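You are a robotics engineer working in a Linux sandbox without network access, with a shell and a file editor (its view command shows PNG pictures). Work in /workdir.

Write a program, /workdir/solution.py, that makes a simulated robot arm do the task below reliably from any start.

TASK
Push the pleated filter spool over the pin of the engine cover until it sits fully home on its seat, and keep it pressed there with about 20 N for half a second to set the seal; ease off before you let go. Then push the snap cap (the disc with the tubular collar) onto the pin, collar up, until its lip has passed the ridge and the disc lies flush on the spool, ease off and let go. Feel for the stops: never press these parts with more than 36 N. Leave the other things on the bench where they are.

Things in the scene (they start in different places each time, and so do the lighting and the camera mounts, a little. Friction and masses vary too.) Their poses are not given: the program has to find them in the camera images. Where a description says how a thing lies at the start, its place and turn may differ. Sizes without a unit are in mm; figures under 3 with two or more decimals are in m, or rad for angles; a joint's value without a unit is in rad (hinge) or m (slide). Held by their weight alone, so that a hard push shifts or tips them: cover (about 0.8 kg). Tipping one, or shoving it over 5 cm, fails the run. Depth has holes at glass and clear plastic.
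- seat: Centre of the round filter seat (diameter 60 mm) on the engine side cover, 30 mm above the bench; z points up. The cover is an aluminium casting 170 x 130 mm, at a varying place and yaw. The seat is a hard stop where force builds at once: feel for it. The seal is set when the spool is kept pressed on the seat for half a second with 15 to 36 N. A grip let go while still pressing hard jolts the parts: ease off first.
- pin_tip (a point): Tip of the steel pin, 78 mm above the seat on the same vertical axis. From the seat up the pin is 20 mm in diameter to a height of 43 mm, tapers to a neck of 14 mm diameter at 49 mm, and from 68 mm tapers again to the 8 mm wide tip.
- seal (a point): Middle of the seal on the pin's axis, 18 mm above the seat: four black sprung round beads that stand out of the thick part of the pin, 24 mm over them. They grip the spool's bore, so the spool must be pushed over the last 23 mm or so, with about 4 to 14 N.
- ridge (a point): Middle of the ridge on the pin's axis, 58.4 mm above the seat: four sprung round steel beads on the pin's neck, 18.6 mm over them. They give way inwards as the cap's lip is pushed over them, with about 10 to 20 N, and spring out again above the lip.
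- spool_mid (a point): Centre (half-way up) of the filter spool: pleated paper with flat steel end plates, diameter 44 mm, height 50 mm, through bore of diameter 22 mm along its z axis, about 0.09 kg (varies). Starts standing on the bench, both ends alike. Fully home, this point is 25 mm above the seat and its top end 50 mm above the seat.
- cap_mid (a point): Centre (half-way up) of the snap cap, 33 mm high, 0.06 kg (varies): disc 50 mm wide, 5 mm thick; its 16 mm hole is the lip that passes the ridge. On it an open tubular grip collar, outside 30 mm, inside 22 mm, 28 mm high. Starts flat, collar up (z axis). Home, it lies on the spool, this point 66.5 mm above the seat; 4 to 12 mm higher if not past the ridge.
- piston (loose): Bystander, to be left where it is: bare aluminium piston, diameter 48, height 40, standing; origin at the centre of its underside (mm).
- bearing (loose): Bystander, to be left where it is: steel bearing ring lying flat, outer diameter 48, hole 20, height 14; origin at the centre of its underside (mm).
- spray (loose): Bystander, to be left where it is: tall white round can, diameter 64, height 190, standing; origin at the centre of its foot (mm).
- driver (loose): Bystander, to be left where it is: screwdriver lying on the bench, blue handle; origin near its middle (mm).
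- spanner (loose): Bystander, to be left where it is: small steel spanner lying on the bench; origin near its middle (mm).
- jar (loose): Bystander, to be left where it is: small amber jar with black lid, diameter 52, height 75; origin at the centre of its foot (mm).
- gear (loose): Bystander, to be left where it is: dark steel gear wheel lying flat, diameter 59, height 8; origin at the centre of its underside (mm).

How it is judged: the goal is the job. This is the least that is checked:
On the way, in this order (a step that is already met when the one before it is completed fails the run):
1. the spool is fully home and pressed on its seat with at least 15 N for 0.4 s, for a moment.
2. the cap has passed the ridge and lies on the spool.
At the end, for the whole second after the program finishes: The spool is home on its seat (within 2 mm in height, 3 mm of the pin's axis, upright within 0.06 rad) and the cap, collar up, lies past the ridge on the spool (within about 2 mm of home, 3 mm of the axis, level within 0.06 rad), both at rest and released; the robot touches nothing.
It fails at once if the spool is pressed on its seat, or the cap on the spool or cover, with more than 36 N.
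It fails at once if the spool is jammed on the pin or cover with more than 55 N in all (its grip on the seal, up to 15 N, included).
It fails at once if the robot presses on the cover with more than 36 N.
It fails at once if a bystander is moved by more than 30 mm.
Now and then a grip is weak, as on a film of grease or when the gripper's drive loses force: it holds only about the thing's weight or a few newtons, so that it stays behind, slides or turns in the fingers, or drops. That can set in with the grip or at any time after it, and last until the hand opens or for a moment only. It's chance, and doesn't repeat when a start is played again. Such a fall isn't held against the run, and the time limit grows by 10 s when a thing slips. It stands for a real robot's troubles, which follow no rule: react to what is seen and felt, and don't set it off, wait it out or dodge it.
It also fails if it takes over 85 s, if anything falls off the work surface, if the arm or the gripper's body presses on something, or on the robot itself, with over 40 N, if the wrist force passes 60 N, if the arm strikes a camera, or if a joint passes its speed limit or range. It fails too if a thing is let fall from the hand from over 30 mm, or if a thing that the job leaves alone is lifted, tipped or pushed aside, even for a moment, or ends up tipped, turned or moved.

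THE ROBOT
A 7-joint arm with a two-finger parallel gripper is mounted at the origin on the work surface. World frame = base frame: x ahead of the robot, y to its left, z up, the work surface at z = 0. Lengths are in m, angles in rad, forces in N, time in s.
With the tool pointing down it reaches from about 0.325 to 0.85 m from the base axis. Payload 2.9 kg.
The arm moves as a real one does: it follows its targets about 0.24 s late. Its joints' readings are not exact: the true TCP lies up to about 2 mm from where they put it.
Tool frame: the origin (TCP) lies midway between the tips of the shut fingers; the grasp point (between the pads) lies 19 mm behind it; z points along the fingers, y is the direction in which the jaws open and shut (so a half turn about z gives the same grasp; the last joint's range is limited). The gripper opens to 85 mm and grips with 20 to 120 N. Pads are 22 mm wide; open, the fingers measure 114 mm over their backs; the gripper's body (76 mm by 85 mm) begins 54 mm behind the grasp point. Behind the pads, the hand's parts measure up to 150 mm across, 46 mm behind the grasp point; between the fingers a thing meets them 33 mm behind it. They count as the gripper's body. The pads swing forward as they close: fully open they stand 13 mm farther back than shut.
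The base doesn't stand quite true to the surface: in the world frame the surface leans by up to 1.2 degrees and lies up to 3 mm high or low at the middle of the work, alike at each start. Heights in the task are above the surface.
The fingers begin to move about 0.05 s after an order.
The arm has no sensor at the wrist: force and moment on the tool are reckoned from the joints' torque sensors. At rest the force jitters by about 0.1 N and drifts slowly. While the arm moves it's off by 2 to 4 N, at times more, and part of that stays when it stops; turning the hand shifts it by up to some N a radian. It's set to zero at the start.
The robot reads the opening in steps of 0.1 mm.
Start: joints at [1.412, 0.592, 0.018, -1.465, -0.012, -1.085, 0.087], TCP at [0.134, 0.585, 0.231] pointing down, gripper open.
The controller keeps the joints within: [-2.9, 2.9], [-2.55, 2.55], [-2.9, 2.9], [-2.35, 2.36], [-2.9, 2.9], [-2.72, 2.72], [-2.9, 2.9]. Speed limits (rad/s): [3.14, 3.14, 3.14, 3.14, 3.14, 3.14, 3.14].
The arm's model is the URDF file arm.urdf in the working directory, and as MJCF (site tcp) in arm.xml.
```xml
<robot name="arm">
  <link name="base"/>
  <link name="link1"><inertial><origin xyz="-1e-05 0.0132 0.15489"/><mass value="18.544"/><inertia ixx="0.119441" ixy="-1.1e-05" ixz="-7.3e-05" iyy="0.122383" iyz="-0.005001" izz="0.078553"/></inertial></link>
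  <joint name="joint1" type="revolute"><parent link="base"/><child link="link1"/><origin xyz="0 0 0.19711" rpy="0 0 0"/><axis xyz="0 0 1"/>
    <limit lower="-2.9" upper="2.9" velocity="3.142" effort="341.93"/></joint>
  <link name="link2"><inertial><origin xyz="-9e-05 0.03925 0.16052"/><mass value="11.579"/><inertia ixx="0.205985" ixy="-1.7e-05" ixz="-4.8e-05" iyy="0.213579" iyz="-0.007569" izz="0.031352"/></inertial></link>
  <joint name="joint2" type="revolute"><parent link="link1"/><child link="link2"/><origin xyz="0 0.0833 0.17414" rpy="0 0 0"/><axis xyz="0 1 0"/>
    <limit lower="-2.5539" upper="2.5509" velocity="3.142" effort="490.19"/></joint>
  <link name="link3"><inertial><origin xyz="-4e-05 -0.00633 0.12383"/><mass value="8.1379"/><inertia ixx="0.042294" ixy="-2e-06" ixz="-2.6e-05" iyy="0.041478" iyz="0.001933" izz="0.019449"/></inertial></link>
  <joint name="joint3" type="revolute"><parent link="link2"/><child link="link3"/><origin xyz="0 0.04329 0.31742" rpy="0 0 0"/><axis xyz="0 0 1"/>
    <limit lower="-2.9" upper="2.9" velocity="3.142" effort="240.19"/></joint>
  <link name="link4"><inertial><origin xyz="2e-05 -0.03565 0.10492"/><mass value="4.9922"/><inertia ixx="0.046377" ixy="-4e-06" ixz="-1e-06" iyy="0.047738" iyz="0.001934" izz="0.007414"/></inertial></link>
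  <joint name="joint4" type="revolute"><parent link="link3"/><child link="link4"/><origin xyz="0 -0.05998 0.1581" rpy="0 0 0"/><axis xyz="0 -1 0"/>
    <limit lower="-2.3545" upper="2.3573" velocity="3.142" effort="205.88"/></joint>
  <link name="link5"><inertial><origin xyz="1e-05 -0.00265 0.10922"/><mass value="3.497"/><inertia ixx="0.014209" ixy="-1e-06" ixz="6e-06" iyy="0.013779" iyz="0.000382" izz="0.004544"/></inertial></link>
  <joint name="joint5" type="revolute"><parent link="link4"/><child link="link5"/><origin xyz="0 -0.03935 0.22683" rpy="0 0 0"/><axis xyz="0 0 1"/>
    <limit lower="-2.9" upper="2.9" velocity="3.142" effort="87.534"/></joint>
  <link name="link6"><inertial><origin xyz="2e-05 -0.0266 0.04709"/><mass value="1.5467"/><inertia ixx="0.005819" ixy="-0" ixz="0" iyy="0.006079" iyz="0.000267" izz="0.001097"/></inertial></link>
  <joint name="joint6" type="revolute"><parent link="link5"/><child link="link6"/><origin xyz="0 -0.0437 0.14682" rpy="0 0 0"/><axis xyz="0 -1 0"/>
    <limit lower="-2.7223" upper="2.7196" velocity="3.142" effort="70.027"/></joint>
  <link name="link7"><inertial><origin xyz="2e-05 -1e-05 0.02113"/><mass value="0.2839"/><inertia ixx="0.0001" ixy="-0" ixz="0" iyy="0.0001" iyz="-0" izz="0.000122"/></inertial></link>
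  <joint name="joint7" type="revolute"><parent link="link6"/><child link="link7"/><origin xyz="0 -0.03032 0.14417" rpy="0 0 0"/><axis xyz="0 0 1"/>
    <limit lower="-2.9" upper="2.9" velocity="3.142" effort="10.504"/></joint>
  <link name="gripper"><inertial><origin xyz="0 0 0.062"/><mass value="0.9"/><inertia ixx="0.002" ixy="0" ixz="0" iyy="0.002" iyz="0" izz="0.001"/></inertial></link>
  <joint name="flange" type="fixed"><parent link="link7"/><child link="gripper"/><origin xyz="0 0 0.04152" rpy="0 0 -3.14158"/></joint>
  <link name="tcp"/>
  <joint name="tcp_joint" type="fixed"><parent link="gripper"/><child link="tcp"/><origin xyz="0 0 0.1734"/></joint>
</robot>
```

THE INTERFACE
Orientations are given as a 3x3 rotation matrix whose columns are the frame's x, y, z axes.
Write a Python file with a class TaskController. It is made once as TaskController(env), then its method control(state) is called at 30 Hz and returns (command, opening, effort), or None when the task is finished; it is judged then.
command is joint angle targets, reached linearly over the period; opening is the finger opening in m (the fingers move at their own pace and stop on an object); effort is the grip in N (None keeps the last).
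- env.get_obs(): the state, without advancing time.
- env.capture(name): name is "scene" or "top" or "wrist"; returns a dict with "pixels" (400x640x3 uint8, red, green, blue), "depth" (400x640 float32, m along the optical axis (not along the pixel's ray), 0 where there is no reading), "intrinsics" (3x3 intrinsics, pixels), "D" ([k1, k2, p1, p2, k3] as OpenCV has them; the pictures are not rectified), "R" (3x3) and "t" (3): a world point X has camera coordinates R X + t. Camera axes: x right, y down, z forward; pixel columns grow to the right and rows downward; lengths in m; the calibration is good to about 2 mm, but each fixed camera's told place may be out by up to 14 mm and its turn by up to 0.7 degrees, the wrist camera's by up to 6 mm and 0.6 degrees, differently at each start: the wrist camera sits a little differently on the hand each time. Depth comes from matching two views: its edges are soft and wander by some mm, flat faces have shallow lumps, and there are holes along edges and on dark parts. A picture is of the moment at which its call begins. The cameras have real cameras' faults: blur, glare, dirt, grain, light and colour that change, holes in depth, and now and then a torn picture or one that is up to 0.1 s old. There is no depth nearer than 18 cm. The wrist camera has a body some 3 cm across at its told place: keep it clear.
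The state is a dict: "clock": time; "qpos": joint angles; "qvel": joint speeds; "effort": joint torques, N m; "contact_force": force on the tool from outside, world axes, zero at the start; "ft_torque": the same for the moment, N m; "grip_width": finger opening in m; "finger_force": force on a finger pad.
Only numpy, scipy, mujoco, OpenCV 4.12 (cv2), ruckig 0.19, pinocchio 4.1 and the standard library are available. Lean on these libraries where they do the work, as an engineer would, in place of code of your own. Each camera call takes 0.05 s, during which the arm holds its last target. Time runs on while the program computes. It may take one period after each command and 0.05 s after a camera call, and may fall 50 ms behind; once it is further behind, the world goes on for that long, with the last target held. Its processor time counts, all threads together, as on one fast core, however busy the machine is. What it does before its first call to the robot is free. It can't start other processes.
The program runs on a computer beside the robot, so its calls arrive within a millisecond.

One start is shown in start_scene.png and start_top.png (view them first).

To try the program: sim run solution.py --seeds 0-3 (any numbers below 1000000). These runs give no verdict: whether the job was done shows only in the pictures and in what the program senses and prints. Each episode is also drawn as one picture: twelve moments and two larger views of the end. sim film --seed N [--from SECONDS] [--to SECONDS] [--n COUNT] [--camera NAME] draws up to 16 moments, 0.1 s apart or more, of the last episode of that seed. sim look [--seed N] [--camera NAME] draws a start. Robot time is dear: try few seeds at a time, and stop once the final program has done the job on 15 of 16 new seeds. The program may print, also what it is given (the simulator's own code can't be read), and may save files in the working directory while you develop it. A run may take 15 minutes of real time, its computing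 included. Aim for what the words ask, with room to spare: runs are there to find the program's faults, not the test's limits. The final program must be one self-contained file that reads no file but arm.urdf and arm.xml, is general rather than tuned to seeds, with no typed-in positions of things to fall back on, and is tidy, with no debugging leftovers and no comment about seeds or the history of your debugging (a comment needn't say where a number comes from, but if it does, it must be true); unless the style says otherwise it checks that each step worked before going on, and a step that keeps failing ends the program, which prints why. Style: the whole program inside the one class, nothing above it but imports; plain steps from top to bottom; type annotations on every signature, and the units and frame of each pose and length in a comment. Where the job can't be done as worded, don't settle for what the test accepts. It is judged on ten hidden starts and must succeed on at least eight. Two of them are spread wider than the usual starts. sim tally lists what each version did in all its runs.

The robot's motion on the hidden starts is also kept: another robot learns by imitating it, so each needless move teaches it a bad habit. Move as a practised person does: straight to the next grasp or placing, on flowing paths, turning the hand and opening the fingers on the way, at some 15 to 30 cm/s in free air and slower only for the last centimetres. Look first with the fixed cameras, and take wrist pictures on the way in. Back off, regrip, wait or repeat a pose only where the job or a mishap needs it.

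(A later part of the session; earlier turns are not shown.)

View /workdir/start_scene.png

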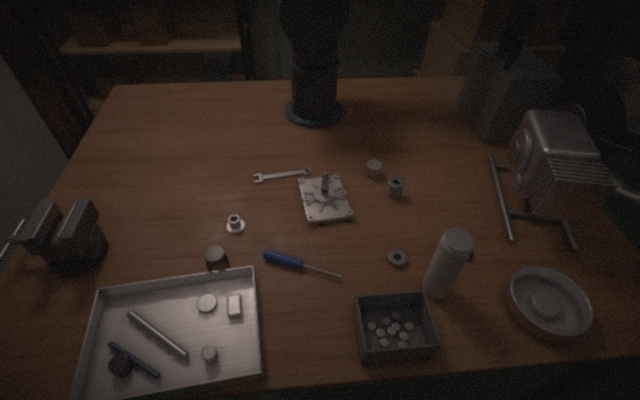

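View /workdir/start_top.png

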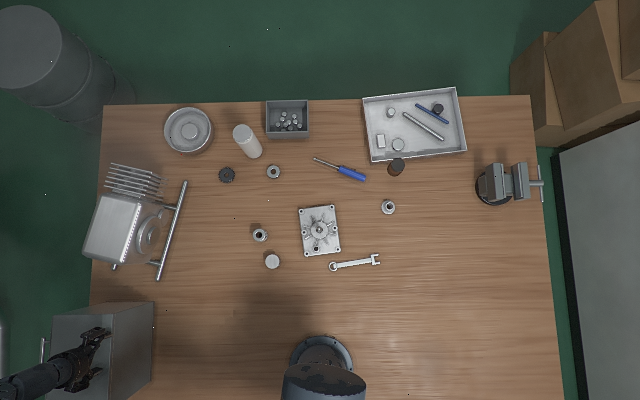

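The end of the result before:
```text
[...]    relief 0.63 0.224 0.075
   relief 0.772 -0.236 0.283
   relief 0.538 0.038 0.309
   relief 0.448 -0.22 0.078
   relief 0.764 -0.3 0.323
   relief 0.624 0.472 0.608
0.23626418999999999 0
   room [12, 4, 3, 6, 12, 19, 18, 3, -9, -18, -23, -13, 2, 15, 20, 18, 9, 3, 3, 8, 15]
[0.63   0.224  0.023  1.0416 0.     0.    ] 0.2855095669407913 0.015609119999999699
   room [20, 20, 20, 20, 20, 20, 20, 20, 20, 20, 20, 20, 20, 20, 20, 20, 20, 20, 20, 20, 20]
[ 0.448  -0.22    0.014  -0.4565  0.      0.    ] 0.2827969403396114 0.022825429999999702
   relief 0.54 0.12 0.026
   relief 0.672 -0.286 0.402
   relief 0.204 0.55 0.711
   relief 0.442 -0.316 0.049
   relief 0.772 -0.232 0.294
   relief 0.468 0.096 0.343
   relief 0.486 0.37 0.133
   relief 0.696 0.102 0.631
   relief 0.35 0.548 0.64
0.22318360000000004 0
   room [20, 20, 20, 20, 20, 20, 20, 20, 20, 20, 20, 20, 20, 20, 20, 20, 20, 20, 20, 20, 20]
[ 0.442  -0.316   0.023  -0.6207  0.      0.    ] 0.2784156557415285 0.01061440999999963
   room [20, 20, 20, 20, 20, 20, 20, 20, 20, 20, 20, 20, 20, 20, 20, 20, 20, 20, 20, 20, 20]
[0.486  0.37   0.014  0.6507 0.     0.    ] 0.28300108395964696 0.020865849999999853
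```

```bash
cd /workdir; cat solution.py wrap.txt > dev.py; sim run dev.py --seeds 4-7 | grep -v "relief\|room"
```

```text
seed 4: ran (26.9 s, 0.22 s of it while the program computed)
  peaks (forces smoothed over 0.04 s; joint_speed as a share of its limit): {'wrist_N': 26.56, 'joint_speed': 0.21}
  printed:
    Seen from above: pin [ 0.536 -0.032], spool [ 0.562 -0.25 ], cap [0.55  0.306].
    /workdir/data/run_12326
       locate 4.22 487.0 -92.0 159.0 | 574.0 -253.5 -5.3 444 0.98 -5.3
       locate 4.40 509.0 -136.0 150.0 | 573.6 -253.4 -5.1 459 1.0 -5.2
       locate 4.58 531.0 -179.0 142.0 | 572.6 -253.2 -4.9 401 1.0 -5.0
       locate 4.77 555.0 -222.0 130.0 | 571.9 -253.0 -4.8 402 0.99 -4.9
       locate 4.95 566.0 -244.0 94.0 | 571.4 -252.9 -4.7 401 0.99 -4.7
    The spool is gripped, 41.4 mm wide, at [-0.2  0.2 27. ] mm in the hand.
       locate 6.97 570.0 -196.0 105.0 | 544.7 -32.9 -4.6 382 1.0 -4.4
       locate 7.15 566.0 -155.0 126.0 | 545.6 -33.3 -4.8 463 0.98 -4.6
       locate 7.33 561.0 -112.0 146.0 | 546.1 -33.1 -4.8 422 0.99 -4.7
       locate 7.52 557.0 -72.0 163.0 | 546.5 -33.4 -4.9 452 0.99 -4.7
    The spool is pressed with 26.3 N (drag 4.4 N), +0.0 mm from its expected stop.
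       locate 15.43 551.0 41.0 132.0 | 552.0 304.3 -5.1 372 0.99 -4.9
       locate 15.62 554.0 85.0 132.0 | 553.2 304.3 -5.1 496 1.0 -5.0
       locate 15.80 556.0 130.0 127.0 | 553.2 304.4 -4.9 435 1.0 -5.0
       locate 15.98 555.0 178.0 121.0 | 553.8 304.3 -5.0 388 1.0 -5.0
       locate 16.17 553.0 226.0 115.0 | 554.4 304.5 -4.9 322 0.99 -5.0
       locate 16.35 555.0 274.0 107.0 | 555.1 304.5 -4.8 288 1.0 -4.8
       locate 16.53 551.0 296.0 74.0 | 555.7 304.6 -4.8 420 0.99 -4.7
    The cap is gripped, 27.4 mm wide, at [-0.3  0.4 18.2] mm in the hand.
       locate 18.88 553.0 134.0 117.0 | 547.8 -34.8 -4.3 461 0.92 -4.5
       locate 19.07 553.0 90.0 130.0 | 547.3 -34.7 -4.5 488 0.91 -4.6
       locate 19.25 552.0 44.0 144.0 | 546.2 -34.4 -4.4 476 0.92 -4.6
       locate 19.43 551.0 -1.0 155.0 | 545.7 -34.1 -4.4 450 0.93 -4.7
    The cap is pressed with 24.7 N (drag 0.0 N), -0.6 mm from its expected stop.
       locate 25.55 548.0 -35.0 158.0 | 546.4 -34.3 75.1 403 1.0 -4.7
    The cap is seen -0.2 mm from its home.
    Done after 25.6 s.
seed 5: ran (27.97 s, 0.19 s of it while the program computed)
  peaks (forces smoothed over 0.04 s; joint_speed as a share of its limit): {'wrist_N': 24.05, 'joint_speed': 0.22}
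  printed:
    Seen from above: pin [0.636 0.11 ], spool [ 0.466 -0.174], cap [0.522 0.346].
    /workdir/data/run_12325
       locate 3.46 417.0 84.0 184.0 | 470.7 -179.2 0.4 447 0.96 0.6
       locate 3.64 423.0 42.0 176.0 | 470.8 -179.7 0.3 436 0.98 0.4
       locate 3.83 426.0 -5.0 167.0 | 470.6 -179.9 0.1 499 0.99 0.2
       locate 4.01 424.0 -55.0 154.0 | 470.3 -179.6 -0.1 466 0.98 0.1
       locate 4.19 443.0 -103.0 145.0 | 469.8 -179.3 -0.2 494 1.0 -0.1
       locate 4.38 464.0 -148.0 133.0 | 469.6 -178.7 -0.3 488 0.99 -0.2
       locate 4.56 469.0 -171.0 99.0 | 469.6 -178.4 -0.5 475 1.0 -0.4
    The spool is gripped, 41.6 mm wide, at [-0.6  2.2 24. ] mm in the hand.
       locate 7.28 549.0 -45.0 120.0 | 639.8 108.8 0.1 456 0.96 0.2
       locate 7.46 574.0 -6.0 138.0 | 640.0 108.9 0.3 491 0.98 0.5
       locate 7.64 597.0 33.0 151.0 | 640.1 109.2 0.5 494 0.98 0.7
       locate 7.83 621.0 72.0 161.0 | 640.4 109.5 0.7 453 0.97 0.9
    The spool is pressed with 23.4 N (drag 4.2 N), +1.2 mm from its expected stop.
       locate 15.97 638.0 117.0 119.0 | 523.8 342.9 0.2 386 0.99 0.7
       locate 16.16 627.0 153.0 133.0 | 524.2 343.1 0.5 380 0.99 0.8
       locate 16.34 601.0 190.0 129.0 | 524.4 343.5 0.5 371 0.99 0.8
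       locate 16.52 580.0 232.0 123.0 | 524.4 344.4 0.8 388 0.99 1.0
       locate 16.71 559.0 275.0 120.0 | 524.5 344.5 0.8 350 1.0 1.2
       locate 16.89 540.0 320.0 116.0 | 524.4 345.3 1.1 295 1.0 1.5
       locate 17.07 528.0 344.0 82.0 | 524.3 345.5 1.1 415 0.99 1.5
    The cap is gripped, 27.9 mm wide, at [-0.8  2.3 14.8] mm in the hand.
       locate 19.34 581.0 219.0 114.0 | 640.9 109.2 1.3 473 0.94 1.4
       locate 19.52 601.0 180.0 130.0 | 640.4 109.2 1.4 453 0.94 1.3
       locate 19.71 619.0 143.0 143.0 | 640.3 109.4 1.2 487 0.97 1.2
    The cap is pressed with 22.9 N (drag 0.0 N), -0.8 mm from its expected stop.
       locate 26.62 642.0 111.0 160.0 | 640.5 109.6 80.9 425 0.99 1.1
    The cap is seen -0.3 mm from its home.
    Done after 26.6 s.
seed 6: ran (27.3 s, 0.2 s of it while the program computed)
  peaks (forces smoothed over 0.04 s; joint_speed as a share of its limit): {'wrist_N': 25.13, 'joint_speed': 0.17}
  printed:
    Seen from above: pin [0.606 0.074], spool [0.63  0.224], cap [ 0.448 -0.22 ].
    /workdir/data/run_12331
       locate 2.43 420.0 378.0 211.0 | 637.8 226.1 7.3 483 0.98 7.5
       locate 2.62 453.0 350.0 195.0 | 637.2 225.5 7.2 478 0.97 7.4
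       locate 2.80 491.0 323.0 181.0 | 637.0 225.3 7.3 500 0.98 7.3
       locate 2.98 533.0 298.0 168.0 | 636.8 224.4 7.4 497 0.99 7.3
       locate 3.17 578.0 272.0 154.0 | 636.0 224.3 7.4 475 0.98 7.5
       locate 3.35 616.0 245.0 137.0 | 635.7 224.4 7.4 487 0.99 7.6
       locate 3.53 629.0 229.0 99.0 | 635.5 224.9 7.3 412 1.0 7.4
    The spool is gripped, 41.1 mm wide, at [-0.9  2.3 20. ] mm in the hand.
       locate 5.97 625.0 136.0 142.0 | 611.9 76.0 7.0 211 1.0 6.8
       locate 6.15 618.0 103.0 156.0 | 611.8 76.0 6.9 456 0.99 6.7
       locate 6.33 611.0 85.0 156.0 | 612.4 76.1 6.8 437 1.0 6.6
       locate 6.52 608.0 80.0 154.0 | 612.3 76.2 6.9 492 0.98 6.5
       locate 6.70 610.0 80.0 154.0 | 612.5 75.8 6.9 475 0.99 6.6
    The spool is pressed with 24.7 N (drag 4.4 N), +0.4 mm from its expected stop.
       locate 15.53 471.0 -187.0 115.0 | 452.1 -217.1 6.2 296 0.98 5.9
       locate 15.72 463.0 -209.0 111.0 | 451.7 -216.9 6.3 328 0.99 6.0
       locate 15.90 456.0 -213.0 99.0 | 451.7 -216.9 6.2 357 0.99 5.9
       locate 16.08 454.0 -214.0 92.0 | 451.8 -217.0 6.3 381 0.99 5.9
       locate 16.27 453.0 -214.0 76.0 | 451.9 -216.9 6.3 461 1.0 5.8
    The cap is gripped, 26.8 mm wide, at [-0.5  2.  13. ] mm in the hand.
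       locate 18.92 571.0 3.0 143.0 | 611.6 76.3 6.8 491 0.96 6.5
       slide 19.10 -6.5
       locate 19.10 591.0 39.0 153.0 | 612.1 76.3 6.9 464 0.97 6.5
       locate 19.28 604.0 63.0 154.0 | 612.2 76.2 7.0 476 0.95 6.5
       locate 19.47 607.0 71.0 147.0 | 612.1 76.5 7.0 412 0.94 6.6
    The cap is pressed with 22.6 N (drag 0.0 N), +0.1 mm from its expected stop.
       locate 25.95 612.0 78.0 165.0 | 611.7 75.7 86.9 420 1.0 6.8
    The cap is seen +0.2 mm from its home.
    Done after 25.9 s.
seed 7: stopped at 46.53 s: the force at the wrist passed 60 N (46.53 s, 4.15 s of it while the program computed)
  peaks (forces smoothed over 0.04 s; joint_speed as a share of its limit): {'wrist_N': 60.54, 'joint_speed': 0.46}
  printed:
    Seen from above: pin [0.538 0.12 ], spool [ 0.442 -0.314], cap [0.486 0.37 ].
    /workdir/data/run_12329
       locate 4.04 421.0 -57.0 178.0 | 442.6 -308.8 2.9 420 0.98 2.9
       locate 4.22 414.0 -101.0 170.0 | 442.7 -308.9 2.7 477 0.97 2.9
       locate 4.41 400.0 -146.0 160.0 | 442.5 -308.2 2.5 436 0.97 2.7
       locate 4.59 409.0 -191.0 151.0 | 441.5 -307.7 2.6 457 0.99 2.7
       locate 4.78 423.0 -235.0 143.0 | 440.9 -307.7 2.8 409 1.0 2.6
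       locate 4.96 439.0 -279.0 132.0 | 440.4 -307.3 3.1 424 1.0 2.6
       locate 5.14 441.0 -299.0 98.0 | 440.3 -307.1 3.1 407 1.0 2.5
    The spool is gripped, 41.3 mm wide, at [-2.3 -1.1 23.3] mm in the hand.
       slide 7.76 1.2
       slide 7.94 1.3
       slide 8.12 1.2
       locate 8.12 494.0 -47.0 132.0 | 537.0 124.3 1.5 461 0.98 1.3
       slide 8.31 1.2
       locate 8.31 505.0 -4.0 141.0 | 537.8 123.7 1.6 452 0.98 1.3
       slide 8.49 1.3
       locate 8.49 516.0 41.0 151.0 | 538.2 123.9 1.9 496 0.98 1.4
       slide 8.68 1.5
       locate 8.68 529.0 84.0 163.0 | 538.5 123.1 2.2 457 0.97 1.6
       slide 9.29 1.2
       slide 9.61 1.2
       slide 9.93 -1.8
       slide 10.24 1.3
       slide 10.56 1.2
       slide 10.88 1.2
       slide 11.19 1.0
       slide 11.82 1.3
       slide 12.14 1.0
    The spool is pressed with 25.8 N (drag 4.3 N), -0.0 mm from its expected stop.
       locate 16.46 540.0 129.0 117.0 | 481.9 369.0 1.7 407 0.99 1.4
       locate 16.64 533.0 163.0 130.0 | 482.2 368.7 1.6 490 0.99 1.4
       locate 16.82 526.0 206.0 134.0 | 483.1 368.8 1.7 419 1.0 1.5
       locate 17.01 514.0 249.0 129.0 | 483.8 368.8 1.7 376 1.0 1.7
       locate 17.19 503.0 291.0 123.0 | 483.9 368.8 2.1 319 1.0 1.9
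       locate 17.38 494.0 336.0 114.0 | 484.4 368.7 2.5 294 1.0 2.1
       locate 17.56 485.0 359.0 83.0 | 485.0 368.9 2.6 410 0.99 2.3
    The cap is gripped, 27.6 mm wide, at [-0.6 -0.8 14.6] mm in the hand.
       locate 19.61 507.0 286.0 103.0 | 540.7 122.5 4.0 497 0.9 2.8
       locate 19.79 516.0 244.0 120.0 | 540.0 122.6 3.6 480 0.92 2.6
       locate 19.98 525.0 201.0 136.0 | 539.4 122.9 3.3 458 0.91 2.4
       locate 20.16 536.0 159.0 152.0 | 539.1 122.8 3.0 497 0.93 2.2
       slide 21.24 -2.8
    The cap is pressed with 23.8 N (drag 0.0 N), -0.9 mm from its expected stop.
       locate 26.44 541.0 122.0 161.0 | 539.8 121.6 100.0 307 0.99 2.0
       locate 26.61 540.0 122.0 163.0 | 539.9 125.4 100.1 275 0.99 2.1
       locate 26.69 540.0 122.0 164.0 | 539.4 125.0 100.2 268 1.0 2.2
    Mishap at 26.8 s: the cap is not seen lying on the spool.
       loose [177, 125, 115] [0.689 0.103 0.004 3.158 0.004] 0.96
       loose [167, 123, 100] [ 0.689  0.102  0.027 -0.014  0.811] 1.0
       locate 28.11 540.0 122.0 180.0 | 539.6 121.7 100.0 213 1.0 2.0
       loose [166, 119, 101] [0.682 0.1   0.005 1.619 2.148] 0.96
       locate 28.50 540.0 122.0 180.0 | 538.8 122.4 100.1 210 0.98 2.1
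       loose [176, 115, 107] [ 0.689  0.107  0.027 -0.025 -1.551] 1.0
       loose [162, 118, 112] [ 6.910e-01  1.040e-01 -1.000e-03  3.123e+00 -8.200e-02] 0.99
       loose [164, 120, 105] [ 6.910e-01  1.020e-01 -1.000e-03  3.121e+00 -1.421e+00] 0.99
    The cap is found at [0.691 0.102 0.015], leaning 179 degrees.
       loose [135, 111, 110, 106, 84] [ 0.686  0.101  0.028 -0.004  0.251] 0.99
       loose [143, 108, 107, 90, 75] [0.678 0.101 0.005 1.762 1.127] 0.94
       loose [125, 105, 102, 76, 74] [ 0.687  0.099 -0.     3.127  3.481] 1.0
       loose [127, 107, 93, 83, 81] [0.799 0.097 0.054 2.928 0.008] 0.94
       loose [134, 106, 97, 74, 74] [0.677 0.1   0.005 1.818 1.172] 0.95
       loose [126, 102, 97, 82, 76] [0.69  0.105 0.    3.109 0.356] 0.99
       loose [134, 106, 96, 82, 74] [ 0.686  0.101  0.028 -0.006  1.537] 0.98
       loose [124, 110, 104, 81, 75] [ 0.686  0.101  0.028 -0.023  0.044] 0.99
    The cap is found at [0.686 0.101 0.011], leaning 1 degrees.
    Mishap at 40.6 s: the wrist camera does not show what the hand is going to.
       loose [141, 115, 106, 85, 70] [ 0.689  0.1   -0.     3.125  1.119] 0.98
       loose [147, 107, 98, 82, 73] [ 0.679  0.093  0.005  1.84  -0.552] 0.93
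       loose [138, 102, 99, 80, 71] [0.678 0.099 0.005 1.787 1.27 ] 0.97
       loose [138, 109, 102, 78, 72] [0.678 0.101 0.005 1.796 1.114] 0.93
       loose [129, 107, 102, 87, 69] [0.676 0.1   0.005 1.82  1.211] 0.93
    The cap is found at [0.67  0.085 0.009], leaning 104 degrees.
    Mishap at 46.4 s: the part is not in the fingers, which are 49 mm apart.
seed 4 drawn, picture: /workdir/pics/film_15_4.png
seed 5 drawn, picture: /workdir/pics/film_15_5.png
seed 6 drawn, picture: /workdir/pics/film_15_6.png
seed 7 drawn, picture: /workdir/pics/film_15_7.png
4 run
```

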